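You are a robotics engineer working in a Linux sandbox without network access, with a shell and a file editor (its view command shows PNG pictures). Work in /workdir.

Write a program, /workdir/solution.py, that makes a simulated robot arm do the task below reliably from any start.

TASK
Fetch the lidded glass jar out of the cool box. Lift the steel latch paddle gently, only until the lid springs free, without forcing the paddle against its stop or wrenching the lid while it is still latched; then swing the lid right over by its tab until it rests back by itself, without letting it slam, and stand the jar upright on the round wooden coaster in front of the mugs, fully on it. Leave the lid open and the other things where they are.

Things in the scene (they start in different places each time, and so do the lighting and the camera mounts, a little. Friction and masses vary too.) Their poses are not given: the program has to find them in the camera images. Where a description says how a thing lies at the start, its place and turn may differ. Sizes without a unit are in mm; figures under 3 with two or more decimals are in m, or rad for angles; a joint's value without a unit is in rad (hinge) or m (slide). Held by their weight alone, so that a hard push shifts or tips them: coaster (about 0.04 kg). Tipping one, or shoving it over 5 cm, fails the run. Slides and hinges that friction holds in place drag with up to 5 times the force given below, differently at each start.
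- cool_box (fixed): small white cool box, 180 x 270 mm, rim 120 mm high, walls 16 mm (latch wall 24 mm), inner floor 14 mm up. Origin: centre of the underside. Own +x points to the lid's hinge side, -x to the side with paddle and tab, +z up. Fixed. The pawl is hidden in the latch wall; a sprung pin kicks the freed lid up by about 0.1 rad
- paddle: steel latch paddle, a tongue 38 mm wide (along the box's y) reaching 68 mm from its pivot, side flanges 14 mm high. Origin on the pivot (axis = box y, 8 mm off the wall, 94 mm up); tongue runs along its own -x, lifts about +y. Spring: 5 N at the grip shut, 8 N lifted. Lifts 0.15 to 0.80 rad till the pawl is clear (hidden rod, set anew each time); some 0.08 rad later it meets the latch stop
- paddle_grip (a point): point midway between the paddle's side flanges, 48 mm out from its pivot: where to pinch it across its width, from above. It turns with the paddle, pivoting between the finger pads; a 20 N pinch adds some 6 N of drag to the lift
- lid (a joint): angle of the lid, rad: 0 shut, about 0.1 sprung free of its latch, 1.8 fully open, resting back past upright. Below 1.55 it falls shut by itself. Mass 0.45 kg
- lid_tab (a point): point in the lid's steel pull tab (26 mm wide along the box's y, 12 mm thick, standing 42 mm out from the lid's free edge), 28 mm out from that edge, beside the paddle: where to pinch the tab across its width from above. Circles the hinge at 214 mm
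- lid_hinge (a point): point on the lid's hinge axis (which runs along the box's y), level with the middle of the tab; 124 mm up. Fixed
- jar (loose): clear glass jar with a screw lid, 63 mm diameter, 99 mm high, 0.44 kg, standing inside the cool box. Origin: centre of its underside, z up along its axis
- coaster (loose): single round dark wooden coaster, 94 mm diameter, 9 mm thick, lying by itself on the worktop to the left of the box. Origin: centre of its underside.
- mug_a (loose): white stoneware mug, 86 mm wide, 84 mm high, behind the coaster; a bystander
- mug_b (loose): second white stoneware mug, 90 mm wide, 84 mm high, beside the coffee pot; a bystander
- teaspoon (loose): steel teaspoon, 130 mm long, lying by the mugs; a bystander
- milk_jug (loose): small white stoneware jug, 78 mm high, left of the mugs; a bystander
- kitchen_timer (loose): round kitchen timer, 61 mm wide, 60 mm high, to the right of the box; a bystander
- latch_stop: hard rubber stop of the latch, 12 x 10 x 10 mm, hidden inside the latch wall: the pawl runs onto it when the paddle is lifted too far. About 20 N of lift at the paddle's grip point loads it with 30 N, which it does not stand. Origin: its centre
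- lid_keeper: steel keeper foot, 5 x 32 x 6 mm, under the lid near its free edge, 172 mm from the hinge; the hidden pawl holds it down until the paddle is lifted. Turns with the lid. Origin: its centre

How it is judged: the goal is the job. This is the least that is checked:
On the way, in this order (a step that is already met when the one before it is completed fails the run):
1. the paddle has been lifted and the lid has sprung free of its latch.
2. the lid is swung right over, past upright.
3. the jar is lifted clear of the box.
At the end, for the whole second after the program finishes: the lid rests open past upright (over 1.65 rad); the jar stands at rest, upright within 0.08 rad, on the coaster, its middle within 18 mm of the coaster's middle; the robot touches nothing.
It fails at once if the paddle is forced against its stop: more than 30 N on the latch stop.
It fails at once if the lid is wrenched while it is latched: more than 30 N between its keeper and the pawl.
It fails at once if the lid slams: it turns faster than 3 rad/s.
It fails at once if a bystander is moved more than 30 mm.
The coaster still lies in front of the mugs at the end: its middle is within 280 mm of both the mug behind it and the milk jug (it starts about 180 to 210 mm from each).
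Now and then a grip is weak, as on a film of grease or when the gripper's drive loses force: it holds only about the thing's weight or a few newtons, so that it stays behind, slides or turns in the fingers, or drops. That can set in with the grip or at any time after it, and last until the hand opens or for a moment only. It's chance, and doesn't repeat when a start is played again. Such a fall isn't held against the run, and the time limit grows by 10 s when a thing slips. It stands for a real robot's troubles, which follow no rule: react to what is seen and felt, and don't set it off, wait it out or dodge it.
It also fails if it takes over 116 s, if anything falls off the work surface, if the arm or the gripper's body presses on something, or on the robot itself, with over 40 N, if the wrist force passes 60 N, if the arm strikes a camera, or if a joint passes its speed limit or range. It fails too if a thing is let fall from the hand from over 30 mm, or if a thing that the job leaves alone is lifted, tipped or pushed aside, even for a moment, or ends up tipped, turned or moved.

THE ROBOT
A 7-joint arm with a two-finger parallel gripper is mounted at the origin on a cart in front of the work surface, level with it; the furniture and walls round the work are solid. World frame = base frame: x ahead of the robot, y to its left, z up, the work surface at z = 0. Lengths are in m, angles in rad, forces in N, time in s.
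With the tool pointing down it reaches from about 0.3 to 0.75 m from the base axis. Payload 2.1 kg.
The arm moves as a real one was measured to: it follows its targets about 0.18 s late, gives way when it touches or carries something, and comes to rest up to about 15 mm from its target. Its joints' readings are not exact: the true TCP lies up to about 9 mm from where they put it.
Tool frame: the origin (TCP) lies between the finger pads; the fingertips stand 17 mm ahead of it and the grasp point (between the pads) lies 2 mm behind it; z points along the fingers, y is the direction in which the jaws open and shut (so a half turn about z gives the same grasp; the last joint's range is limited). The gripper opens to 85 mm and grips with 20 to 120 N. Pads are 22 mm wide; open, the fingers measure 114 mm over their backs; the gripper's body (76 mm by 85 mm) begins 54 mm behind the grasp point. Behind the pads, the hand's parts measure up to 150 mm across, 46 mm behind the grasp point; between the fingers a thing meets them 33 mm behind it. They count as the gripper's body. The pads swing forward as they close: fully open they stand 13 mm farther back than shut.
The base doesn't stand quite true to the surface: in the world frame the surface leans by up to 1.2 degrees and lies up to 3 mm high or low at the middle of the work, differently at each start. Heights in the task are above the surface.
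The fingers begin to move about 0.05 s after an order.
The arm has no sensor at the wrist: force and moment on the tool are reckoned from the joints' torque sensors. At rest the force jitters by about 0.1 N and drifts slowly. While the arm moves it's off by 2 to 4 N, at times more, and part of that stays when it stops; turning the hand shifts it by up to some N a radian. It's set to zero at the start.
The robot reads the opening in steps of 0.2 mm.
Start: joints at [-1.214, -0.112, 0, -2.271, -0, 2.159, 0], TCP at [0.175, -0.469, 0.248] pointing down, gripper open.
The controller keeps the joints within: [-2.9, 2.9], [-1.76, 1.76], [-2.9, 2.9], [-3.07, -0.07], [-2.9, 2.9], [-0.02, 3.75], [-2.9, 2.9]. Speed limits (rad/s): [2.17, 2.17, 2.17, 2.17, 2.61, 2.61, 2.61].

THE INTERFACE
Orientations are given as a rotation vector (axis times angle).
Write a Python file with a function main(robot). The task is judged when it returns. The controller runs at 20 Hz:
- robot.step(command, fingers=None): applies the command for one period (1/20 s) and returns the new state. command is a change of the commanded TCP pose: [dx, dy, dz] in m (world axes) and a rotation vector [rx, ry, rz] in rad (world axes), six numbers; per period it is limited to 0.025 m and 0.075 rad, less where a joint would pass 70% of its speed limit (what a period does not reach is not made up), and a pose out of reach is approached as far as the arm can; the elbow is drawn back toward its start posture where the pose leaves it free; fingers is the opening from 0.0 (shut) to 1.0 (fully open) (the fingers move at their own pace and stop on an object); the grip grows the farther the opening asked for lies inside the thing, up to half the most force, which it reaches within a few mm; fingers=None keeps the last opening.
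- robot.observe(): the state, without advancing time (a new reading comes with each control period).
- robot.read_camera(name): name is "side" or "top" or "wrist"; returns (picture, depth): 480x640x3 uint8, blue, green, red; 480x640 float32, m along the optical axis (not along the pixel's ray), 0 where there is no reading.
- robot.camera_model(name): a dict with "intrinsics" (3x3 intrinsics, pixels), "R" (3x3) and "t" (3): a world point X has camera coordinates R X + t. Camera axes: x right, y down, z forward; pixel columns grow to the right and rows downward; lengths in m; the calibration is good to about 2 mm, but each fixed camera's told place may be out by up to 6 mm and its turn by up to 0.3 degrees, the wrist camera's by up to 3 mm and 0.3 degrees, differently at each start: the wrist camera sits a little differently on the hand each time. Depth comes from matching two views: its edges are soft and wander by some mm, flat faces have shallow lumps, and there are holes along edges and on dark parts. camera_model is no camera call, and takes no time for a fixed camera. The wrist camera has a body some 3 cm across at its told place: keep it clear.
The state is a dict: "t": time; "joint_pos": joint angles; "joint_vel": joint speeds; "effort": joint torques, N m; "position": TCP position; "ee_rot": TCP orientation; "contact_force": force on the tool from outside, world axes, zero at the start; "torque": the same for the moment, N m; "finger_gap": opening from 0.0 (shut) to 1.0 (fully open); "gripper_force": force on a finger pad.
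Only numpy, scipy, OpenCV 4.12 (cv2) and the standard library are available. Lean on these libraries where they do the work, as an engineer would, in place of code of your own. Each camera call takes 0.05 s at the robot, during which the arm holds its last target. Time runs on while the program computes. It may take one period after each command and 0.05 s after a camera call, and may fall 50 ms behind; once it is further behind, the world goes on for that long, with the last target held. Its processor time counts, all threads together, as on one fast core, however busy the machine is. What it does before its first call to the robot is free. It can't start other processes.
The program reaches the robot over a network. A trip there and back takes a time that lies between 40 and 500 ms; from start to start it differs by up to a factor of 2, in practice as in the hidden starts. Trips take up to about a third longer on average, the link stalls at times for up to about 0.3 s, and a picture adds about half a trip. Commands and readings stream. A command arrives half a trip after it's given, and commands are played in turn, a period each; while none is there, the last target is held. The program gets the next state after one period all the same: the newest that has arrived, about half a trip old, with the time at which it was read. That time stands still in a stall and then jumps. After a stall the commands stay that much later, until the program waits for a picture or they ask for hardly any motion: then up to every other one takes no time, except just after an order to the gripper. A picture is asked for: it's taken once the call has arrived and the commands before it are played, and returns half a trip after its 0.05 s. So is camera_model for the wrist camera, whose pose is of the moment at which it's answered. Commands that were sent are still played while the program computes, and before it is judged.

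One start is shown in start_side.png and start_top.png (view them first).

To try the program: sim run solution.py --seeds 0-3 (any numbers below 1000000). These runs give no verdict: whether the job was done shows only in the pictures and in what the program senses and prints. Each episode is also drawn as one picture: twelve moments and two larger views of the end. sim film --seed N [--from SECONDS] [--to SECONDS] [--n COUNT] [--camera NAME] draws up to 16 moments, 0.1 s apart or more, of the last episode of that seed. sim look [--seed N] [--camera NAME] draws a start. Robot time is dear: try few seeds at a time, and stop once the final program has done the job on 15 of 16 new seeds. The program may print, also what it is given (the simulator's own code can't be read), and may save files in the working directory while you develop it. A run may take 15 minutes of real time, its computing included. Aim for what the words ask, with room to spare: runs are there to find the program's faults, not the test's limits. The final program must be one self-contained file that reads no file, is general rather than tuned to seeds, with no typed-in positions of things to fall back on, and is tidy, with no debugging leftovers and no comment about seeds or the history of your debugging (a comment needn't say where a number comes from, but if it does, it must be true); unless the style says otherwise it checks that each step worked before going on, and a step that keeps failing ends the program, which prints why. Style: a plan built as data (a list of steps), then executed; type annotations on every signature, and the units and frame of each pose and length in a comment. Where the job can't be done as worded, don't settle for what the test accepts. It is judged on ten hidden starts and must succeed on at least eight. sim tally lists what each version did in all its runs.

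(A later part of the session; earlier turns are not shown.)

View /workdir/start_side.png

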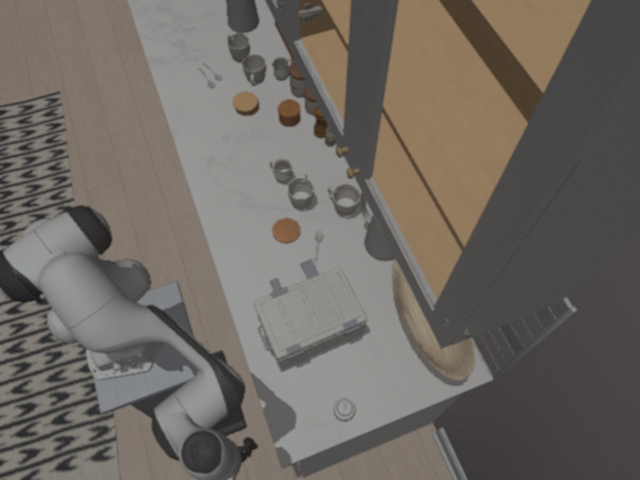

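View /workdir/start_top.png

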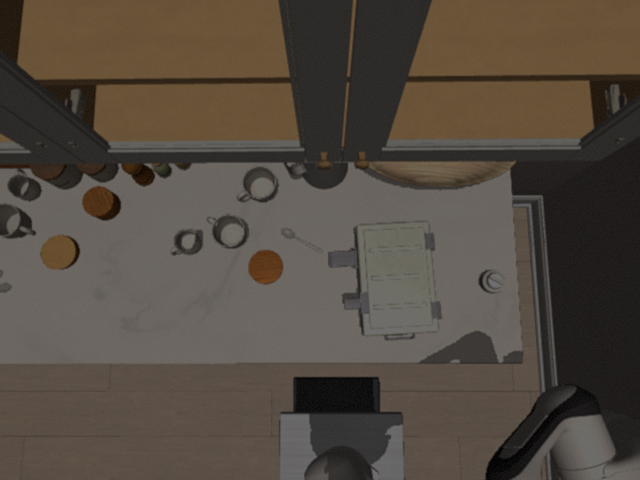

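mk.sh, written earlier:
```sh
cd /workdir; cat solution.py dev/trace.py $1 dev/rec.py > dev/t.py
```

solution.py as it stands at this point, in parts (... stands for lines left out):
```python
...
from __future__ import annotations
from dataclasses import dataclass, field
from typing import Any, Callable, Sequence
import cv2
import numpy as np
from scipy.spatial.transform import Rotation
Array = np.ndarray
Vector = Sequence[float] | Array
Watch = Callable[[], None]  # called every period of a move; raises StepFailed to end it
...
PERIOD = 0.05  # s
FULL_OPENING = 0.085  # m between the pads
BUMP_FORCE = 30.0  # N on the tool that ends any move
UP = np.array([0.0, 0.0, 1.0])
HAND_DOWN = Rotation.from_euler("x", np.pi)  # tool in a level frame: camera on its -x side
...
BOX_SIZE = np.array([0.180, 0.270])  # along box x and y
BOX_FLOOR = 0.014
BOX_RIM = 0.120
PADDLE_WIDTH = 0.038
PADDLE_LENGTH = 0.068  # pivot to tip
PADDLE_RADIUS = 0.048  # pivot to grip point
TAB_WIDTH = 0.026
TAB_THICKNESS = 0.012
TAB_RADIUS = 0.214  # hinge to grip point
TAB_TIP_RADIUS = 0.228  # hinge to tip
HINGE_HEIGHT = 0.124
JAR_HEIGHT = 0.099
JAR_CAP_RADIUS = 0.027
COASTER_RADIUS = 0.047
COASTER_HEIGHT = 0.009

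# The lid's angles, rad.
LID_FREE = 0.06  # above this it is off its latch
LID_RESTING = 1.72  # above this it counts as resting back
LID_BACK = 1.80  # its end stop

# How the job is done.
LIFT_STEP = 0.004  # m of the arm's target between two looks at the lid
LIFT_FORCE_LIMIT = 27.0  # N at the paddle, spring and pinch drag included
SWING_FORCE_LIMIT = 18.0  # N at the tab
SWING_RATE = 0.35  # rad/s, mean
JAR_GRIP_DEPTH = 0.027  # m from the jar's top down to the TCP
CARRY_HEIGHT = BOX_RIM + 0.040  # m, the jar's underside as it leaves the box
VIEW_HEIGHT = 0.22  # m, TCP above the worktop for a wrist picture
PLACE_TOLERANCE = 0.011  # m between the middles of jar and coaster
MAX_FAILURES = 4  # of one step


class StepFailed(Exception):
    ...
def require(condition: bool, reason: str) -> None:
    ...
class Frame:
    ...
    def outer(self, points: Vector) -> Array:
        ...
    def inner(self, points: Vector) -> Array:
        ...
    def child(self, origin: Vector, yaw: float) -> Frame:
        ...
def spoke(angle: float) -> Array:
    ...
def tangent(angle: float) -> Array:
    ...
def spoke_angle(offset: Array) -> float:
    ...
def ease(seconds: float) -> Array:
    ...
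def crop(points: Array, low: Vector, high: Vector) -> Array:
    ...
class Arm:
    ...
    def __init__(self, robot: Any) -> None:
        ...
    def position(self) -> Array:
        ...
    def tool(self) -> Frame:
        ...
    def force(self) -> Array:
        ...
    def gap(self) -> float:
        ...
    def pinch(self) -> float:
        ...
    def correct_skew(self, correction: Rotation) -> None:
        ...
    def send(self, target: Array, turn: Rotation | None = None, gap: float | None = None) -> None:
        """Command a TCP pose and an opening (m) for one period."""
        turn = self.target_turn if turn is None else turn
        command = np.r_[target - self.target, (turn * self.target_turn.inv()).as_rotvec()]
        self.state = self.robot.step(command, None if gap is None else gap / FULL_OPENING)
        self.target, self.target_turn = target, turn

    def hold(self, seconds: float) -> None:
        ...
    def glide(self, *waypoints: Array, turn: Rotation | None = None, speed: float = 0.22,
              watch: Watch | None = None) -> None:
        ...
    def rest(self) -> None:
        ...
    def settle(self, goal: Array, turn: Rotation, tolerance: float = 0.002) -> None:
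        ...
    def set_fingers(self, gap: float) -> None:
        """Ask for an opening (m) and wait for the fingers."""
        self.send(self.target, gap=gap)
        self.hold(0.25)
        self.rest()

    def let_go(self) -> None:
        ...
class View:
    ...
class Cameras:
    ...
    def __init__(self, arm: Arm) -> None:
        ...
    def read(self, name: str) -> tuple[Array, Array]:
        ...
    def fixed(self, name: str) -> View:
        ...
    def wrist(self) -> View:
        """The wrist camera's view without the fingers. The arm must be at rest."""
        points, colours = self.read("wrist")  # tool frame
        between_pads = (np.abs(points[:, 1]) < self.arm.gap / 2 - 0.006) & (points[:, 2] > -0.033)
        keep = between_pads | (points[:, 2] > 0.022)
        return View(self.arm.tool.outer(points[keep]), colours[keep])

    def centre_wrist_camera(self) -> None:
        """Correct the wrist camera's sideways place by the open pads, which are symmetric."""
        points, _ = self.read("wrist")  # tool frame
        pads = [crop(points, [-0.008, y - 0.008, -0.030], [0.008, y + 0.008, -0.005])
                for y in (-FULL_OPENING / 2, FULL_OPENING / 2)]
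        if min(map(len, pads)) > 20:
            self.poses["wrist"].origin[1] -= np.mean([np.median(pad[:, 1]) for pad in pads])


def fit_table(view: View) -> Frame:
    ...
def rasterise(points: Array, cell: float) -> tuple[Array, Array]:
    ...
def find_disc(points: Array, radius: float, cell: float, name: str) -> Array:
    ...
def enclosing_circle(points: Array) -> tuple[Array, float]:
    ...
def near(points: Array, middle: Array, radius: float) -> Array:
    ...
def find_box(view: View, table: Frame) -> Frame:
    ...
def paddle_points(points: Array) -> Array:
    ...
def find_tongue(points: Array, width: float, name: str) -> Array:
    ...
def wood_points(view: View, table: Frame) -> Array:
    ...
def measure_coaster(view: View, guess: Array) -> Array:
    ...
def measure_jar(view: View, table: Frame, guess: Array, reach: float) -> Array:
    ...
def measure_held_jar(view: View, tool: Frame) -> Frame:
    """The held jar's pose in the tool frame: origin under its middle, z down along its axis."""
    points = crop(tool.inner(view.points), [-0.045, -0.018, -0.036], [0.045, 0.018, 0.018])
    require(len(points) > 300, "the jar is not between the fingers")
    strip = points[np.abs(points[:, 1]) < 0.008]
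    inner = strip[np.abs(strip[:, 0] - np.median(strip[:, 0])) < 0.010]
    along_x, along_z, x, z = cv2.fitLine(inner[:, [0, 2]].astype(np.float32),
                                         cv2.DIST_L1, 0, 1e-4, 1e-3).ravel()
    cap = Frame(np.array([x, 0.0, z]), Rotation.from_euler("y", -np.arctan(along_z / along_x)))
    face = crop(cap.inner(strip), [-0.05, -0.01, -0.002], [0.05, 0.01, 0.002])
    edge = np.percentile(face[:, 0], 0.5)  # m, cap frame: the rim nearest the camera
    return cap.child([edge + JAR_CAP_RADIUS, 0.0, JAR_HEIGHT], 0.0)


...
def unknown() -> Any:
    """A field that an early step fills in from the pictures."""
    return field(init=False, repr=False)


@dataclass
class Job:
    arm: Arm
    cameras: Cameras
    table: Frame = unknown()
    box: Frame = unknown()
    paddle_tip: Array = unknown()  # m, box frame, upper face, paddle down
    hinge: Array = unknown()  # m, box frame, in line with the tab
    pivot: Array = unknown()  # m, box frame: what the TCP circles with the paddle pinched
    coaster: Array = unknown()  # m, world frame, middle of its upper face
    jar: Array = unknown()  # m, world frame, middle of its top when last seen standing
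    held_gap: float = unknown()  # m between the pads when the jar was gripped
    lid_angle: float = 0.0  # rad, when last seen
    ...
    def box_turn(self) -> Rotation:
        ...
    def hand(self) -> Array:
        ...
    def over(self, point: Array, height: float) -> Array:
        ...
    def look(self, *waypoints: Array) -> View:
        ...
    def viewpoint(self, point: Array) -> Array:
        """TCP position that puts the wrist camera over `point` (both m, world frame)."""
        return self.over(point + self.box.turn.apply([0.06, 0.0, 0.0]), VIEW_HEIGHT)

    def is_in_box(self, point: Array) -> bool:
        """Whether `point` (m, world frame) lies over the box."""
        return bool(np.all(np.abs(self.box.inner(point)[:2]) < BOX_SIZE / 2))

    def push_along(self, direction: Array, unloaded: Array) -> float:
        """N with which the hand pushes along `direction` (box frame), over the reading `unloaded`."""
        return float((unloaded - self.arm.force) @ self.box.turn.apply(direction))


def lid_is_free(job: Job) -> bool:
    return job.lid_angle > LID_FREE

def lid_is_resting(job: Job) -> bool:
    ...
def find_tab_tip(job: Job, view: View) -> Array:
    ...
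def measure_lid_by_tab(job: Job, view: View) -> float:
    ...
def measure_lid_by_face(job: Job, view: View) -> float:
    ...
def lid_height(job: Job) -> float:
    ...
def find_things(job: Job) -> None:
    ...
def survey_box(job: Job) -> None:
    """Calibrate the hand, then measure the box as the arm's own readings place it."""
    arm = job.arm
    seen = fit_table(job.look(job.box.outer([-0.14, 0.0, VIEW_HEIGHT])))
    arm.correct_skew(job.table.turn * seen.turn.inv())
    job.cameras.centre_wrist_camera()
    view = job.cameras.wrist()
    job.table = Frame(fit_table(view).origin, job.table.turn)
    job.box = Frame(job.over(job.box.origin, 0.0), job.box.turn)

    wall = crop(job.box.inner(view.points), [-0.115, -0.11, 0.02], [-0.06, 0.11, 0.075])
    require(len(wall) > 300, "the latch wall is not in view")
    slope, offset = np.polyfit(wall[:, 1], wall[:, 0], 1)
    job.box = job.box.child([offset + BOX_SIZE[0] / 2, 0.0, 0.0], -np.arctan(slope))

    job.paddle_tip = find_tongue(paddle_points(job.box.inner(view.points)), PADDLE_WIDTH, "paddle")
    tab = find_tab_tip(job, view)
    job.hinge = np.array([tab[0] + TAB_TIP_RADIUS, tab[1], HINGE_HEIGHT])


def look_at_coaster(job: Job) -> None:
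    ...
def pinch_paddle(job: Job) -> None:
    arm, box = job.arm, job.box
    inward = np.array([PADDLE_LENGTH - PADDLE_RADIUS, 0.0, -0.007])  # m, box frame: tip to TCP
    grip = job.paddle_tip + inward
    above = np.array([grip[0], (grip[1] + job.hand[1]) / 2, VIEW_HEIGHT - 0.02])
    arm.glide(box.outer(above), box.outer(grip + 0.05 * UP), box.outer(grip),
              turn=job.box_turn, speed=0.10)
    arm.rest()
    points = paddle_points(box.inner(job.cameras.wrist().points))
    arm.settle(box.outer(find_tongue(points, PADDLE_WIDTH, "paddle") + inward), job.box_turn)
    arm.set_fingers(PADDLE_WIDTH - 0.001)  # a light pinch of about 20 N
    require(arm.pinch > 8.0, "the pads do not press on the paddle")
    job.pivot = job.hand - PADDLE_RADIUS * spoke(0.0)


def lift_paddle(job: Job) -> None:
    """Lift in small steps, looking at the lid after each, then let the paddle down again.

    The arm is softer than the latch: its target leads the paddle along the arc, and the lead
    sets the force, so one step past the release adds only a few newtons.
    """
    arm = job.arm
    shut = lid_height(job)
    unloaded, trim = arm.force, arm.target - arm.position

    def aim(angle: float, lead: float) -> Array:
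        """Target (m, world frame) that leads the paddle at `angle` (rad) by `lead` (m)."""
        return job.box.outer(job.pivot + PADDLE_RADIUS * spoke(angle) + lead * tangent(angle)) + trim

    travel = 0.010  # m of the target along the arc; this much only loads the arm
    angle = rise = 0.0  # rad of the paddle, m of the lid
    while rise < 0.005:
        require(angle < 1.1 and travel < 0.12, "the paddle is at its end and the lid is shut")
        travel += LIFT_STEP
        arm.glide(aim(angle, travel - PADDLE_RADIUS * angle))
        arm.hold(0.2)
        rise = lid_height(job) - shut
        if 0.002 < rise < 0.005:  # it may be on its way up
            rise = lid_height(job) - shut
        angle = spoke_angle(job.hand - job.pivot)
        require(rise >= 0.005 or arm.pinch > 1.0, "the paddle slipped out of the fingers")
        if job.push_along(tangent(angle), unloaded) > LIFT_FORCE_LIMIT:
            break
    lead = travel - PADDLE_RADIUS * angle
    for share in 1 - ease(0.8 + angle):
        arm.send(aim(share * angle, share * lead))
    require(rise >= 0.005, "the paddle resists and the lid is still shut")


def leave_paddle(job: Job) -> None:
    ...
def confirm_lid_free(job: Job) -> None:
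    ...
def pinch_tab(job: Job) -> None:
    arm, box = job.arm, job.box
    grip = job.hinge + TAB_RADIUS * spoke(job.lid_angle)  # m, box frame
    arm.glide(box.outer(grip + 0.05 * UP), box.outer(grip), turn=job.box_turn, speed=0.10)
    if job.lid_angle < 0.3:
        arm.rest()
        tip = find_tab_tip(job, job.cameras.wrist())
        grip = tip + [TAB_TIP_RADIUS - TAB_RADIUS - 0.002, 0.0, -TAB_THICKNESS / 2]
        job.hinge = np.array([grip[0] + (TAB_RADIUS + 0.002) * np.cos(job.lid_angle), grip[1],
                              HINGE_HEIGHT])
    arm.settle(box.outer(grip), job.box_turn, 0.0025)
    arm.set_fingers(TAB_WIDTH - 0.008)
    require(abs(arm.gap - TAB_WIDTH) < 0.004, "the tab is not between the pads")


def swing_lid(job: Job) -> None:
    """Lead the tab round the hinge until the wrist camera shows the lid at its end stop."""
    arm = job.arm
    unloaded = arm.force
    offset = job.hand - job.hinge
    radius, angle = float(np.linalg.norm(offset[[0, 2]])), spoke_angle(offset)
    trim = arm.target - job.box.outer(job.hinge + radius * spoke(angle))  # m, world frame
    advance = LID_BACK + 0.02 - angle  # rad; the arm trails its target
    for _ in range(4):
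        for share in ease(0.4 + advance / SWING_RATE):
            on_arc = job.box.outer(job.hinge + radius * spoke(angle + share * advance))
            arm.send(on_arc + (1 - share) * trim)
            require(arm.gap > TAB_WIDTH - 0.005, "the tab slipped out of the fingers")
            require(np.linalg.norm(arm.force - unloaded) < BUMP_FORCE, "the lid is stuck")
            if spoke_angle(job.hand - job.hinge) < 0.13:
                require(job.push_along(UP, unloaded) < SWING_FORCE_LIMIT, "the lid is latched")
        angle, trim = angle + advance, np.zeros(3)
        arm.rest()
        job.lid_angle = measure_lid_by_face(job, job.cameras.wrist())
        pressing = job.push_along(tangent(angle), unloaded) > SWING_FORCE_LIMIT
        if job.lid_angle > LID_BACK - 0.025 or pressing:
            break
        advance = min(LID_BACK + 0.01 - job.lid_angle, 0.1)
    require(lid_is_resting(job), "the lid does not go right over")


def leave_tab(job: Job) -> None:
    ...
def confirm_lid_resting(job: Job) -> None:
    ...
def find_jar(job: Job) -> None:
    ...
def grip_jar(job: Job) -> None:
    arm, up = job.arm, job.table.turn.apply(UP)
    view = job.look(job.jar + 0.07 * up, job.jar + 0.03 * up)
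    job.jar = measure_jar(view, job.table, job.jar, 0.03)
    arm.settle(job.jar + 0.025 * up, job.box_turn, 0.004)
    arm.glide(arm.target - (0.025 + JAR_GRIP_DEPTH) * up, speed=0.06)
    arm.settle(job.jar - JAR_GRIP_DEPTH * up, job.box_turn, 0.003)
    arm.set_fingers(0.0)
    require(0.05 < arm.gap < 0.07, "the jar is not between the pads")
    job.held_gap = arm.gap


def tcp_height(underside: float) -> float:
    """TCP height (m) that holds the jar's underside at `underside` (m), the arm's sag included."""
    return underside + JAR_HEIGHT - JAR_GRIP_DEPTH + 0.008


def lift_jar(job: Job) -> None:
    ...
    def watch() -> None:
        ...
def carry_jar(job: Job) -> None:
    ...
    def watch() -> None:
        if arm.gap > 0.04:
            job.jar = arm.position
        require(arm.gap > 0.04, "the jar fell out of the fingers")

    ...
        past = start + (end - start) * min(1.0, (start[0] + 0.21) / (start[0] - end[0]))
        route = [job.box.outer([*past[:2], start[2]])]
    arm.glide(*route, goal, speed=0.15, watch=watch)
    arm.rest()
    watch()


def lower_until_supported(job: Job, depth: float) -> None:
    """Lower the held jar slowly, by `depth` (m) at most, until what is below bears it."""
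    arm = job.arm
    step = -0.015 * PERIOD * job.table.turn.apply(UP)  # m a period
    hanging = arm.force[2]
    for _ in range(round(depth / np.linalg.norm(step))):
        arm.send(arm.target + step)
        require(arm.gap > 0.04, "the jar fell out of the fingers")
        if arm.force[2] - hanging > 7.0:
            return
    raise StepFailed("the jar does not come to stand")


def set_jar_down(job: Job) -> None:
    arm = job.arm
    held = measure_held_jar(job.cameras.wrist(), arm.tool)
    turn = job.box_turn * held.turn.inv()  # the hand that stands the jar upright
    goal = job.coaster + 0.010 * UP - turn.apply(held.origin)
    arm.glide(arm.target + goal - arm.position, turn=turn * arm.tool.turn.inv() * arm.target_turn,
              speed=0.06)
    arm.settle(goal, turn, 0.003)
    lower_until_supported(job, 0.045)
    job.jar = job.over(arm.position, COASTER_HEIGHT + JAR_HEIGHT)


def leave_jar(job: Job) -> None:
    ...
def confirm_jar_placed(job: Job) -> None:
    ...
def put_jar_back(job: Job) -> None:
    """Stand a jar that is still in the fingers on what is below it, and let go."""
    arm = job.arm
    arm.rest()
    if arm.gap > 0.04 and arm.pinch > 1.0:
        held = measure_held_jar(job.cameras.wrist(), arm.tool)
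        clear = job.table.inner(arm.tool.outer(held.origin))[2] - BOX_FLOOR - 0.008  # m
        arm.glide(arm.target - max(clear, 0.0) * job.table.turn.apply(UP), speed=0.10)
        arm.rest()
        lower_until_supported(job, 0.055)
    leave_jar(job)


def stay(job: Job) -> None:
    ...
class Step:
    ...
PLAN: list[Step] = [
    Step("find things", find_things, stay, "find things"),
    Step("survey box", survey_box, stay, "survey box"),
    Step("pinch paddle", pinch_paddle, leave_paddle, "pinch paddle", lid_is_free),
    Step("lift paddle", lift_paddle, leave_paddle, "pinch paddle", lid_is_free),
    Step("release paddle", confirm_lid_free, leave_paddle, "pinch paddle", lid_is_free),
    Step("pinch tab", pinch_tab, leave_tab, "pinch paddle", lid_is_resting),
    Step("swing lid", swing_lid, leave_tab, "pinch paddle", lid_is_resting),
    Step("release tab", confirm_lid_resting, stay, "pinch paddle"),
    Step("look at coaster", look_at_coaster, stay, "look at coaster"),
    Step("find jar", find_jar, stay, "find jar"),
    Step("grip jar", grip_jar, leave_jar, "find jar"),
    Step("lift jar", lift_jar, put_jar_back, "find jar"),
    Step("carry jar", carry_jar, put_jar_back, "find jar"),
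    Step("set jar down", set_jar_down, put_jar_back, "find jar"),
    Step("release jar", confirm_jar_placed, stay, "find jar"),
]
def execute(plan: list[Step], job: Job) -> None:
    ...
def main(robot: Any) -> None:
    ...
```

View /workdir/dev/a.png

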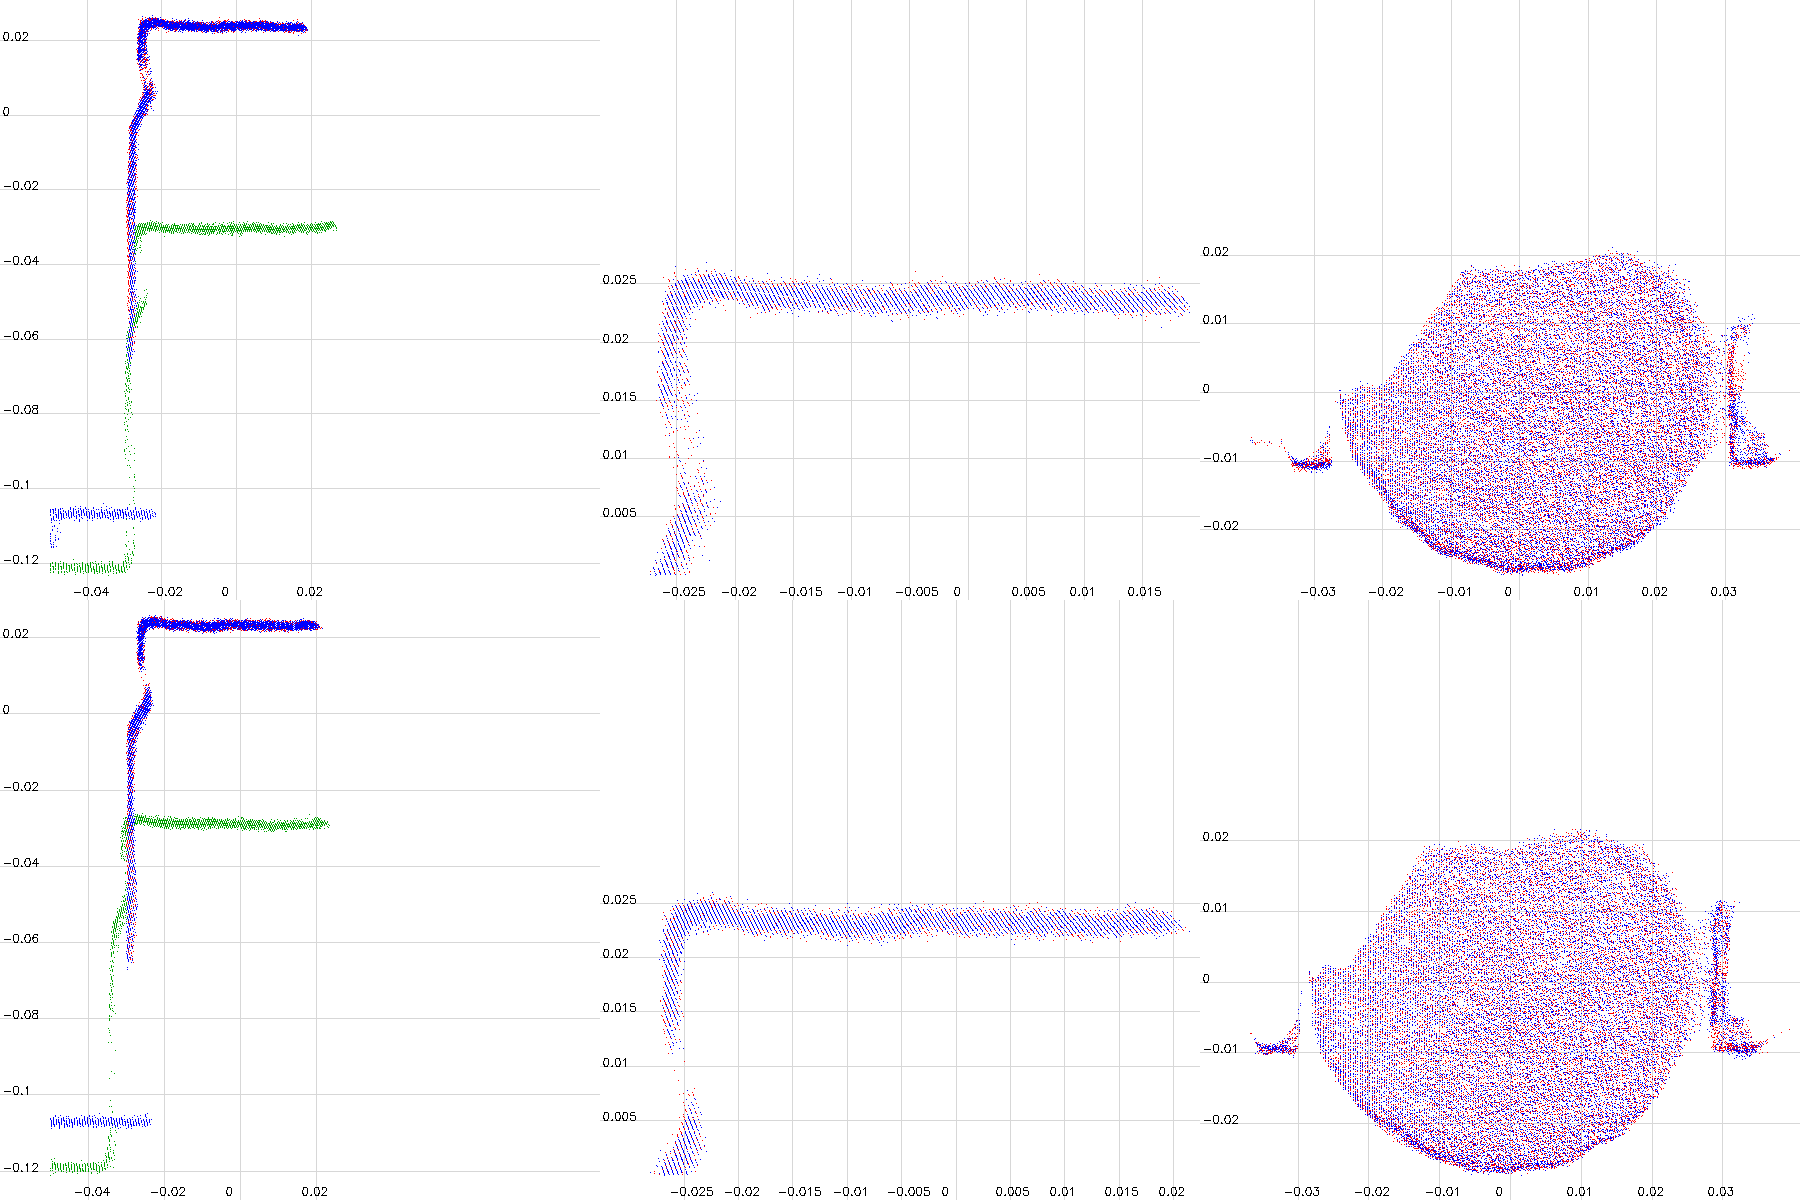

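```bash
cd /workdir; cat > dev/p1.py <<'E'
s=open('/workdir/solution.py').read()
def R(a,b):
    global s
    assert s.count(a)==1,(s.count(a),a)
    s=s.replace(a,b)
R('''    inner = strip[np.abs(strip[:, 0] - np.median(strip[:, 0])) < 0.010]
''','''    inner = strip[np.abs(strip[:, 0] - np.percentile(strip[:, 0], 1) - JAR_CAP_RADIUS) < 0.017]
    require(len(inner) > 100, "the jar's top is not between the fingers")
''')
R('''        """Ask for an opening (m) and wait for the fingers."""
        self.send(self.target, gap=gap)
        self.hold(0.25)
        self.rest()
''','''        """Bring the fingers softly to an opening (m) and wait for them."""
        first = self.gap
        for share in ease(0.7 if gap < first else 0.3):
            self.send(self.target, gap=first + share * (gap - first))
        self.rest()
''')
R("None if gap is None else gap / FULL_OPENING)","None if gap is None else min(gap / FULL_OPENING, 1.0))")
R("arm.set_fingers(0.0)\n    require(0.05 < arm.gap < 0.07,","arm.set_fingers(JAR_GAP - 0.015)\n    require(abs(arm.gap - JAR_GAP) < 0.006,")
R("JAR_CAP_RADIUS = 0.027\n","JAR_GAP = 0.059  # between the pads on its body\nJAR_CAP_RADIUS = 0.027\n")
R("JAR_GRIP_DEPTH = 0.027","JAR_GRIP_DEPTH = 0.029")
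R("LIFT_FORCE_LIMIT = 27.0","LIFT_FORCE_LIMIT = 25.0")
s=s.replace("arm.gap > 0.04 and arm.pinch > 1.0","holds_jar(arm)").replace("arm.gap > 0.04","holds_jar(arm)")
R('''def tcp_height(''','''def holds_jar(arm: Arm) -> bool:
    """Whether the pads are still kept apart by the jar, be it only by its cap."""
    return arm.gap > JAR_GAP - 0.013


def tcp_height(''')
R('''    arm.set_fingers(PADDLE_WIDTH''','''    job.unloaded = arm.force
    arm.set_fingers(PADDLE_WIDTH''')
R('''    arm.set_fingers(TAB_WIDTH''','''    job.unloaded = arm.force
    arm.set_fingers(TAB_WIDTH''')
R("    unloaded, trim = arm.force, arm.target - arm.position\n","    trim = arm.target - arm.position  # m, world frame\n")
R("    unloaded = arm.force\n    offset","    offset")
s=s.replace(", unloaded)",")").replace("arm.force - unloaded","arm.force - job.unloaded")
R('''    def push_along(self, direction: Array, unloaded: Array) -> float:
        """N with which the hand pushes along `direction` (box frame), over the reading `unloaded`."""
        return float((unloaded - self''','''    def push_along(self, direction: Array) -> float:
        """N with which the hand pushes what it pinches along `direction` (box frame)."""
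        return float((self.unloaded - self''')
R('''    lid_angle: float = 0.0''','''    unloaded: Array = unknown()  # N, world axes: the force reading just before a pinch
    free_travel: float = 0.016  # m of the paddle lift's target that cannot reach the latch stop
    lid_angle: float = 0.0''')
R("    travel = 0.010  # m of the target along the arc; this much only loads the arm\n","    travel = 0.016  # m of the target along the arc; this much only loads the arm\n")
R("    free_travel: float = 0.016  # m of the paddle lift's target that cannot reach the latch stop\n","")
R("arm.hold(0.2)","arm.hold(0.15)")
R("advance = LID_BACK + 0.02 - angle","advance = LID_BACK + 0.12 - angle")
R("if job.lid_angle > LID_BACK - 0.025 or","if job.lid_angle > LID_BACK - 0.035 or")
R("advance = min(LID_BACK + 0.01 - job.lid_angle, 0.1)","advance = min(LID_BACK - job.lid_angle, 0.1)")
R('''    step = -0.015 * PERIOD * job.table.turn.apply(UP)  # m a period
    hanging = arm.force[2]
    for _ in range(round(depth / np.linalg.norm(step))):
        arm.send(arm.target + step)
''','''    step = 0.015 * PERIOD  # m a period
    hanging = arm.force[2]
    for _ in range(round(depth / step)):
        drift = job.table.inner(arm.position) - job.table.inner(spot)  # m, table frame
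        arm.send(arm.target - job.table.turn.apply([*0.07 * drift[:2], step]))
''')
R('''def lower_until_supported(job: Job, depth: float) -> None:
    """Lower the held jar slowly, by `depth` (m) at most, until what is below bears it."""''','''def lower_until_supported(job: Job, spot: Array, depth: float) -> None:
    """Lower the held jar, by `depth` (m) at most, until what is below bears it.

    The TCP is kept on the plumb line through `spot` (m, world frame).
    """''')
R("lower_until_supported(job, 0.045)","lower_until_supported(job, goal, 0.045)")
R("lower_until_supported(job, 0.055)","lower_until_supported(job, arm.position, 0.055)")
# one picture for the survey
R('''        points, colours = self.read("wrist")  # tool frame
        between''','''        return self.place(*self.read("wrist"))

    def place(self, points: Array, colours: Array) -> View:
        """The view of wrist camera `points` (m, tool frame), less the fingers."""
        between''')
R('''        """The wrist camera's view without the fingers. The arm must be at rest."""''','''        """The wrist camera's view. The arm must be at rest."""''')
R('''    def centre_wrist_camera(self) -> None:
        """Correct the wrist camera's sideways place by the open pads, which are symmetric."""
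        points, _ = self.read("wrist")  # tool frame
''','''    def calibrate_wrist(self, table: Frame) -> View:
        """Take a view, hand open, after correcting the camera's place and the hand's tilt by it.

        The pads lie symmetric about the TCP, and the worktop must lean as `table` does.
        """
        points, colours = self.read("wrist")  # tool frame
''')
R('''            self.poses["wrist"].origin[1] -= np.mean([np.median(pad[:, 1]) for pad in pads])
''','''            shift = np.mean([np.median(pad[:, 1]) for pad in pads])  # m along the tool's y
            self.poses["wrist"].origin[1] -= shift
            points[:, 1] -= shift
        self.arm.correct_skew(table.turn * fit_table(self.place(points, colours)).turn.inv())
        return self.place(points, colours)
''')
R('''    arm = job.arm
    seen = fit_table(job.look(job.box.outer([-0.14, 0.0, VIEW_HEIGHT])))
    arm.correct_skew(job.table.turn * seen.turn.inv())
    job.cameras.centre_wrist_camera()
    view = job.cameras.wrist()
    job.table = Frame(fit_table(view).origin, job.table.turn)
''','''    job.arm.glide(job.box.outer([-0.14, 0.0, VIEW_HEIGHT]), turn=job.box_turn)
    job.arm.rest()
    view = job.cameras.calibrate_wrist(job.table)
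    job.table = fit_table(view)
''')
open('/workdir/solution.py','w').write(s)
E
python3 dev/p1.py; rm -rf dev/log_*; sh dev/mk.sh; time sim run dev/t.py --seeds 3-8
```

```text
seed 3: ran (50.25 s, 0.16 s of it while the program computed)
  peaks (forces smoothed over 0.04 s; joint_speed as a share of its limit): {'wrist_N': 16.61, 'joint_speed': 0.33}
  printed:
    [  0.4] find things      dt= 0.4 lid=0.000 gap=84.9 pinch=0 Fmax=0 [ 337. -356.  256.] coaster [0.5146 0.2451 0.0114] [-0.351  0.029  0.009]
    [  4.3] survey box       dt= 3.9 lid=0.000 gap=84.9 pinch=0 Fmax=4 [-139.   -3.  221.] [ 0.511 -0.105  0.001] [ 0.018 -0.014 -1.477] [0.024 0.007 0.   ] [-0.0707 -0.0227 -0.1257] [-0.1657  0.063   0.098 ] [ 0.0921 -0.0511  0.124 ]
    [  9.3] pinch paddle     dt= 5.0 lid=0.000 gap=37.4 pinch=22 Fmax=6 [-145.   66.   92.] 
    [ 19.6] lift paddle      dt=10.3 lid=0.000 gap=37.4 pinch=27 Fmax=18 [-142.   65.  112.] 
    [ 23.3] release paddle   dt= 3.7 lid=0.043 gap=84.9 pinch=0 Fmax=16 [-122.  -44.  204.] 
    23.3 s: 'release paddle' failed: the lid is still latched
    [ 28.7] pinch paddle     dt= 3.1 lid=0.043 gap=84.9 pinch=0 Fmax=4 [-144.   57.   92.] 
    28.7 s: 'pinch paddle' failed: the hand is held back from its goal
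    [ 35.3] pinch paddle     dt= 3.1 lid=0.043 gap=84.9 pinch=0 Fmax=3 [-144.   57.   92.] 
    35.3 s: 'pinch paddle' failed: the hand is held back from its goal
    [ 42.1] pinch paddle     dt= 3.2 lid=0.042 gap=84.9 pinch=0 Fmax=3 [-144.   57.   92.] 
    42.1 s: 'pinch paddle' failed: the hand is held back from its goal
    [ 48.8] pinch paddle     dt= 3.2 lid=0.043 gap=84.9 pinch=0 Fmax=3 [-144.   57.   92.] 
    48.8 s: 'pinch paddle' failed: the hand is held back from its goal
    Giving up: 'pinch paddle' failed 4 times.
    LOG 8998 end t 48.775
seed 4: ran (63.74 s, 0.32 s of it while the program computed)
  peaks (forces smoothed over 0.04 s; joint_speed as a share of its limit): {'wrist_N': 17.73, 'joint_speed': 0.38}
  printed:
    [  0.5] find things      dt= 0.5 lid=0.000 gap=84.9 pinch=0 Fmax=0 [ 373. -229.  246.] coaster [0.4661 0.2429 0.0063] [-0.376 -0.047  0.009]
    [  4.4] survey box       dt= 3.9 lid=0.000 gap=84.9 pinch=0 Fmax=4 [-144.   -4.  214.] [ 0.454 -0.139  0.005] [-0.015  0.009 -1.708] [ 0.028  0.009 -0.   ] [-0.0707 -0.0227 -0.1257] [-0.1656  0.0692  0.0985] [ 0.0922 -0.0455  0.124 ]
    [  9.9] pinch paddle     dt= 5.5 lid=0.000 gap=37.6 pinch=25 Fmax=7 [-145.   72.   92.] 
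    [ 20.6] lift paddle      dt=10.7 lid=0.000 gap=37.4 pinch=30 Fmax=19 [-142.   72.  111.] 
    [ 24.3] release paddle   dt= 3.7 lid=0.118 gap=84.9 pinch=0 Fmax=7 [-122.  -38.  204.] 
    [ 28.0] pinch tab        dt= 3.8 lid=0.118 gap=24.8 pinch=63 Fmax=5 [-125.  -45.  149.] 
       face 1.792 hand 1.839 [-0.6  6.2  7.7]
    [ 34.6] swing lid        dt= 6.6 lid=1.792 gap=24.8 pinch=68 Fmax=12 [148. -55. 336.] 
       face 1.789 hand 1.332 [ 1.1  1.9 -0.6]
    [ 38.2] release tab      dt= 3.6 lid=1.789 gap=84.9 pinch=0 Fmax=10 [ 27. -19. 383.] 
    [ 40.9] look at coaster  dt= 2.7 lid=1.789 gap=84.9 pinch=0 Fmax=4 [-317.  -44.  220.] coaster [0.4741 0.2401 0.0142] [-0.379 -0.032  0.01 ]
    [ 43.3] find jar         dt= 2.4 lid=1.789 gap=84.9 pinch=0 Fmax=5 [ 14.  -2. 249.] jar [ 0.4524 -0.1487  0.1196] [ 0.01  -0.002  0.114]
    [ 48.8] grip jar         dt= 5.5 lid=1.789 gap=58.7 pinch=66 Fmax=10 [ 8.  1. 88.] jar [ 0.4545 -0.1473  0.12  ] [0.008 0.    0.115]
       held [-1.   0.  72.6] [ 0.    -0.006  0.   ]
    [ 50.8] lift jar         dt= 2.1 lid=1.789 gap=58.7 pinch=65 Fmax=7 [  6.  -0. 226.] 
    [ 54.4] carry jar        dt= 3.6 lid=1.789 gap=58.7 pinch=65 Fmax=7 [-374.  -40.  115.] 
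       held [-0.7  0.  72.6] [ 0.    -0.002  0.   ]
    [ 58.0] set jar down     dt= 3.6 lid=1.789 gap=58.7 pinch=66 Fmax=5 [-379.  -28.   83.] 
    [ 62.2] release jar      dt= 4.2 lid=1.789 gap=84.9 pinch=0 Fmax=8 [-321.  -23.  219.] coaster [0.4737 0.2409 0.0145] [-0.379 -0.032  0.011]jar [0.4807 0.2391 0.1138] [-0.378 -0.027  0.11 ]
    62.2 s: the jar stands on the coaster and the lid is open.
    LOG 1452 end t 62.2917
seed 5: ran (65.05 s, 0.42 s of it while the program computed)
  peaks (forces smoothed over 0.04 s; joint_speed as a share of its limit): {'wrist_N': 16.09, 'joint_speed': 0.36}
  printed:
    [  0.6] find things      dt= 0.6 lid=0.000 gap=84.9 pinch=0 Fmax=0 [ 462. -290.  266.] coaster [0.4367 0.2768 0.0048] [-0.291 -0.063  0.009]
    [  4.7] survey box       dt= 4.1 lid=0.000 gap=84.9 pinch=0 Fmax=4 [-138.   -4.  209.] [ 0.486 -0.016  0.002] [ 0.012  0.015 -1.608] [0.023 0.016 0.   ] [-0.0707 -0.0219 -0.1257] [-0.165   0.0619  0.0977] [ 0.0919 -0.052   0.124 ]
    [ 10.9] pinch paddle     dt= 6.2 lid=0.000 gap=37.6 pinch=26 Fmax=6 [-148.   64.   90.] 
    [ 21.8] lift paddle      dt=10.8 lid=0.000 gap=37.4 pinch=26 Fmax=16 [-146.   64.  107.] 
    [ 25.4] release paddle   dt= 3.7 lid=0.099 gap=84.9 pinch=0 Fmax=4 [-122.  -46.  204.] 
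    [ 30.0] pinch tab        dt= 4.6 lid=0.099 gap=24.8 pinch=63 Fmax=4 [-125.  -53.  143.] 
       face 1.774 hand 1.829 [1.6 4.9 7.4]
    [ 36.5] swing lid        dt= 6.5 lid=1.774 gap=24.8 pinch=68 Fmax=10 [145. -62. 334.] 
       face 1.783 hand 1.317 [ 1.3 -0.8  0.5]
    [ 40.2] release tab      dt= 3.7 lid=1.783 gap=84.9 pinch=0 Fmax=9 [ 23. -35. 379.] 
    [ 42.5] look at coaster  dt= 2.4 lid=1.783 gap=84.9 pinch=0 Fmax=5 [-231.  -54.  218.] coaster [0.4395 0.2765 0.0171] [-0.29  -0.057  0.01 ]
    [ 44.7] find jar         dt= 2.2 lid=1.783 gap=84.9 pinch=0 Fmax=4 [ 15.  -1. 248.] jar [ 0.4786 -0.0145  0.1157] [-0.003 -0.008  0.113]
    [ 50.3] grip jar         dt= 5.6 lid=1.783 gap=58.8 pinch=66 Fmax=4 [-7. -6. 87.] jar [ 0.48   -0.0114  0.1151] [-0.006 -0.006  0.113]
       held [ 0.4  0.  73.5] [0.    0.001 0.   ]
    [ 52.4] lift jar         dt= 2.1 lid=1.783 gap=58.8 pinch=65 Fmax=7 [ -9.  -7. 226.] 
    [ 55.6] carry jar        dt= 3.3 lid=1.783 gap=58.8 pinch=65 Fmax=6 [-286.  -66.  115.] 
       held [ 0.6  0.  73.6] [0. 0. 0.]
    [ 59.3] set jar down     dt= 3.7 lid=1.783 gap=58.8 pinch=66 Fmax=6 [-293.  -55.   82.] 
    [ 63.5] release jar      dt= 4.2 lid=1.783 gap=84.9 pinch=0 Fmax=7 [-232.  -49.  219.] coaster [0.4406 0.2785 0.0174] [-0.293 -0.056  0.01 ]jar [0.4436 0.2731 0.1158] [-0.289 -0.053  0.108]
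    63.5 s: the jar stands on the coaster and the lid is open.
    LOG 60 end t 63.6083
seed 6: ran (67.78 s, 0.42 s of it while the program computed)
  peaks (forces smoothed over 0.04 s; joint_speed as a share of its limit): {'wrist_N': 16.02, 'joint_speed': 0.35}
  printed:
    [  0.6] find things      dt= 0.6 lid=0.000 gap=84.9 pinch=0 Fmax=0 [ 335. -315.  240.] coaster [0.5148 0.234  0.015 ] [-0.367  0.028  0.009]
    [  4.7] survey box       dt= 4.1 lid=0.000 gap=84.9 pinch=0 Fmax=4 [-143.   -3.  216.] [ 0.487 -0.136  0.01 ] [-0.008  0.011 -1.549] [ 0.027  0.004 -0.   ] [-0.0707 -0.0217 -0.1257] [-0.165   0.0618  0.098 ] [ 0.0911 -0.0528  0.124 ]
    [ 10.9] pinch paddle     dt= 6.2 lid=0.000 gap=37.4 pinch=23 Fmax=8 [-145.   64.   91.] 
    [ 19.6] lift paddle      dt= 8.7 lid=0.000 gap=37.4 pinch=27 Fmax=16 [-144.   64.  100.] 
    [ 23.9] release paddle   dt= 4.3 lid=0.101 gap=84.9 pinch=0 Fmax=6 [-123.  -46.  204.] 
    [ 29.0] pinch tab        dt= 5.0 lid=0.101 gap=24.8 pinch=62 Fmax=3 [-125.  -53.  143.] 
       face 1.801 hand 1.845 [-5.   4.8  4.5]
    [ 35.6] swing lid        dt= 6.7 lid=1.801 gap=24.8 pinch=67 Fmax=9 [148. -63. 332.] 
       face 1.788 hand 1.321 [-1.7 -0.5  0.7]
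    [ 39.6] release tab      dt= 4.0 lid=1.788 gap=84.9 pinch=0 Fmax=8 [ 23. -24. 383.] 
    [ 42.8] look at coaster  dt= 3.2 lid=1.788 gap=84.9 pinch=0 Fmax=3 [-309.   30.  220.] coaster [0.5186 0.2347 0.0211] [-0.37   0.04   0.011]
    [ 45.5] find jar         dt= 2.7 lid=1.788 gap=84.9 pinch=0 Fmax=3 [ 16.   3. 245.] jar [ 0.4988 -0.1547  0.1236] [0.019 0.01  0.114]
    [ 51.7] grip jar         dt= 6.2 lid=1.788 gap=58.1 pinch=68 Fmax=2 [18. 12. 88.] jar [ 0.5002 -0.154   0.1235] [0.018 0.012 0.114]
       held [-1.   0.  73.4] [ 0.    -0.004  0.   ]
    [ 54.2] lift jar         dt= 2.5 lid=1.788 gap=57.9 pinch=67 Fmax=8 [ 14.  12. 226.] 
    [ 58.0] carry jar        dt= 3.8 lid=1.788 gap=57.9 pinch=67 Fmax=6 [-367.   31.  115.] 
       held [-0.7  0.  73.4] [ 0.    -0.001  0.   ]
    [ 61.9] set jar down     dt= 3.9 lid=1.788 gap=58.1 pinch=68 Fmax=5 [-369.   43.   84.] 
    [ 66.3] release jar      dt= 4.3 lid=1.788 gap=84.9 pinch=0 Fmax=7 [-309.   49.  219.] coaster [0.5182 0.2352 0.0215] [-0.37   0.039  0.011]jar [0.5249 0.2314 0.1201] [-0.366  0.045  0.11 ]
    66.3 s: the jar stands on the coaster and the lid is open.
    LOG 9150 end t 66.2833
seed 7: ran (74.14 s, 0.59 s of it while the program computed)
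  peaks (forces smoothed over 0.04 s; joint_speed as a share of its limit): {'wrist_N': 15.22, 'joint_speed': 0.37}
  printed:
    [  0.5] find things      dt= 0.5 lid=0.000 gap=84.9 pinch=0 Fmax=0 [ 410. -237.  263.] coaster [0.4512 0.205  0.01  ] [-0.293 -0.065  0.009]
    [  4.4] survey box       dt= 4.0 lid=0.000 gap=84.9 pinch=0 Fmax=4 [-139.   -3.  213.] [ 0.473 -0.094  0.004] [ 0.024  0.005 -1.69 ] [0.029 0.006 0.   ] [-0.0707 -0.0235 -0.1257] [-0.1651  0.0607  0.0978] [ 0.0925 -0.0535  0.124 ]
    [  9.8] pinch paddle     dt= 5.4 lid=0.000 gap=37.4 pinch=23 Fmax=9 [-144.   62.   90.] 
    [ 18.7] lift paddle      dt= 8.9 lid=0.000 gap=37.4 pinch=25 Fmax=16 [-142.   62.  105.] 
    [ 22.4] release paddle   dt= 3.7 lid=0.111 gap=84.9 pinch=0 Fmax=8 [-120.  -46.  204.] 
    [ 26.7] pinch tab        dt= 4.4 lid=0.111 gap=24.8 pinch=62 Fmax=3 [-126.  -54.  146.] 
       face 1.792 hand 1.842 [-2.4  4.   6.2]
    [ 33.1] swing lid        dt= 6.4 lid=1.792 gap=24.8 pinch=66 Fmax=9 [147. -64. 333.] 
       face 1.788 hand 1.319 [ 0.6 -1.8  0.5]
    [ 36.6] release tab      dt= 3.5 lid=1.788 gap=84.9 pinch=0 Fmax=8 [ 24. -29. 379.] 
    [ 39.0] look at coaster  dt= 2.4 lid=1.788 gap=84.9 pinch=0 Fmax=4 [-235.  -50.  218.] coaster [0.4529 0.2064 0.0184] [-0.296 -0.055  0.01 ]
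    [ 41.2] find jar         dt= 2.3 lid=1.788 gap=84.9 pinch=0 Fmax=2 [ 15.  -2. 249.] jar [ 0.4984 -0.1022  0.1174] [0.003 0.028 0.114]
    [ 47.5] grip jar         dt= 6.2 lid=1.788 gap=58.5 pinch=63 Fmax=12 [ 1. 34. 85.] jar [ 0.5013 -0.1012  0.1172] [0.002 0.031 0.113]
    [ 48.4] lift jar         dt= 0.9 lid=1.788 gap=55.0 pinch=28 Fmax=5 [  2.  36. 123.] 
    48.4 s: 'lift jar' failed: the jar slides in the fingers
    [ 52.0] find jar         dt= 1.8 lid=1.788 gap=84.9 pinch=0 Fmax=3 [ 17.   8. 249.] jar [ 0.5099 -0.104   0.1175] [0.003 0.04  0.114]
    [ 60.2] grip jar         dt= 8.1 lid=1.788 gap=58.5 pinch=69 Fmax=4 [ 1. 42. 83.] jar [ 0.5127 -0.1025  0.1174] [0.001 0.042 0.113]
       held [ 0.   0.  68.7] [ 0.    -0.003  0.   ]
    [ 62.4] lift jar         dt= 2.2 lid=1.788 gap=58.5 pinch=69 Fmax=7 [ -1.  41. 226.] 
    [ 65.3] carry jar        dt= 2.9 lid=1.788 gap=58.5 pinch=69 Fmax=6 [-296.  -60.  116.] 
       held [ 0.   0.  68.7] [ 0.    -0.004  0.   ]
    [ 68.5] set jar down     dt= 3.2 lid=1.788 gap=58.5 pinch=70 Fmax=5 [-298.  -52.   77.] 
    [ 72.6] release jar      dt= 4.1 lid=1.788 gap=84.9 pinch=0 Fmax=8 [-238.  -47.  218.] coaster [0.4533 0.207  0.0186] [-0.297 -0.055  0.01 ]jar [0.4568 0.2022 0.1171] [-0.294 -0.05   0.109]
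    72.6 s: the jar stands on the coaster and the lid is open.
    LOG 8820 end t 72.675
seed 8: stopped at 116.01 s: out of time (116.01 s, 0.54 s of it while the program computed)
  peaks (forces smoothed over 0.04 s; joint_speed as a share of its limit): {'wrist_N': 27.12, 'joint_speed': 0.37}
  printed:
    [  0.6] find things      dt= 0.6 lid=0.000 gap=84.9 pinch=0 Fmax=0 [ 422. -270.  243.] coaster [0.4103 0.2495 0.0127] [-0.311 -0.081  0.009]
    [  4.9] survey box       dt= 4.3 lid=0.000 gap=84.9 pinch=0 Fmax=4 [-142.   -4.  218.] [ 0.47  -0.068  0.006] [-0.008  0.007 -1.624] [ 0.027  0.016 -0.   ] [-0.0707 -0.0237 -0.1257] [-0.165   0.0644  0.098 ] [ 0.092  -0.0499  0.124 ]
    [ 11.6] pinch paddle     dt= 6.7 lid=0.000 gap=37.4 pinch=24 Fmax=9 [-146.   67.   91.] 
    [ 20.5] lift paddle      dt= 9.0 lid=0.000 gap=37.4 pinch=26 Fmax=17 [-145.   67.  106.] 
    [ 24.6] release paddle   dt= 4.1 lid=0.045 gap=84.9 pinch=0 Fmax=13 [-121.  -43.  204.] 
    24.6 s: 'release paddle' failed: the lid is still latched
    [ 33.5] pinch paddle     dt= 6.1 lid=0.045 gap=37.6 pinch=25 Fmax=5 [-145.   67.   99.] 
    [ 44.0] lift paddle      dt=10.5 lid=0.045 gap=37.4 pinch=29 Fmax=26 [-142.   67.  106.] 
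    44.0 s: 'lift paddle' failed: the paddle resists and the lid is still shut
    [ 54.0] pinch paddle     dt= 6.2 lid=0.049 gap=37.4 pinch=25 Fmax=5 [-145.   67.   99.] 
    [ 63.6] lift paddle      dt= 9.5 lid=0.049 gap=37.4 pinch=31 Fmax=27 [-143.   67.  106.] 
    63.6 s: 'lift paddle' failed: the paddle resists and the lid is still shut
    [ 73.5] pinch paddle     dt= 6.1 lid=0.051 gap=37.4 pinch=25 Fmax=4 [-145.   67.   99.] 
    [ 83.8] lift paddle      dt=10.3 lid=0.051 gap=37.4 pinch=31 Fmax=27 [-143.   67.  106.] 
    83.8 s: 'lift paddle' failed: the paddle resists and the lid is still shut
    [ 92.8] pinch tab        dt= 5.2 lid=0.091 gap=24.8 pinch=62 Fmax=5 [-125.  -50.  142.] 
       face 1.779 hand 1.833 [-3.4  6.5  7.2]
    [ 99.3] swing lid        dt= 6.5 lid=1.779 gap=24.8 pinch=69 Fmax=12 [146. -59. 334.] 
       face 1.769 hand 1.319 [-1.4  1.1  0.6]
    [103.0] release tab      dt= 3.7 lid=1.769 gap=84.9 pinch=0 Fmax=10 [ 24. -26. 380.] 
    [105.6] look at coaster  dt= 2.6 lid=1.769 gap=84.9 pinch=0 Fmax=4 [-255.  -70.  219.] coaster [0.4132 0.2501 0.0158] [-0.315 -0.074  0.01 ]
    [108.1] find jar         dt= 2.5 lid=1.769 gap=84.9 pinch=0 Fmax=5 [ 15.  -2. 248.] jar [ 0.4654 -0.0851  0.1197] [ 0.017 -0.005  0.114]
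    [113.9] grip jar         dt= 5.8 lid=1.769 gap=58.8 pinch=66 Fmax=4 [14. -3. 87.] jar [ 0.4672 -0.083   0.1193] [ 0.015 -0.003  0.114]
    [115.8] lift jar         dt= 1.9 lid=1.769 gap=58.8 pinch=65 Fmax=8 [ 11.  -3. 226.] 
seed 3 drawn, picture: /workdir/pics/film_15_3.png
seed 4 drawn, picture: /workdir/pics/film_15_4.png
seed 5 drawn, picture: /workdir/pics/film_15_5.png
seed 6 drawn, picture: /workdir/pics/film_15_6.png
seed 7 drawn, picture: /workdir/pics/film_15_7.png
seed 8 drawn, picture: /workdir/pics/film_15_8.png
6 run

real	6m31.555s
user	0m0.026s
sys	0m0.015s
```

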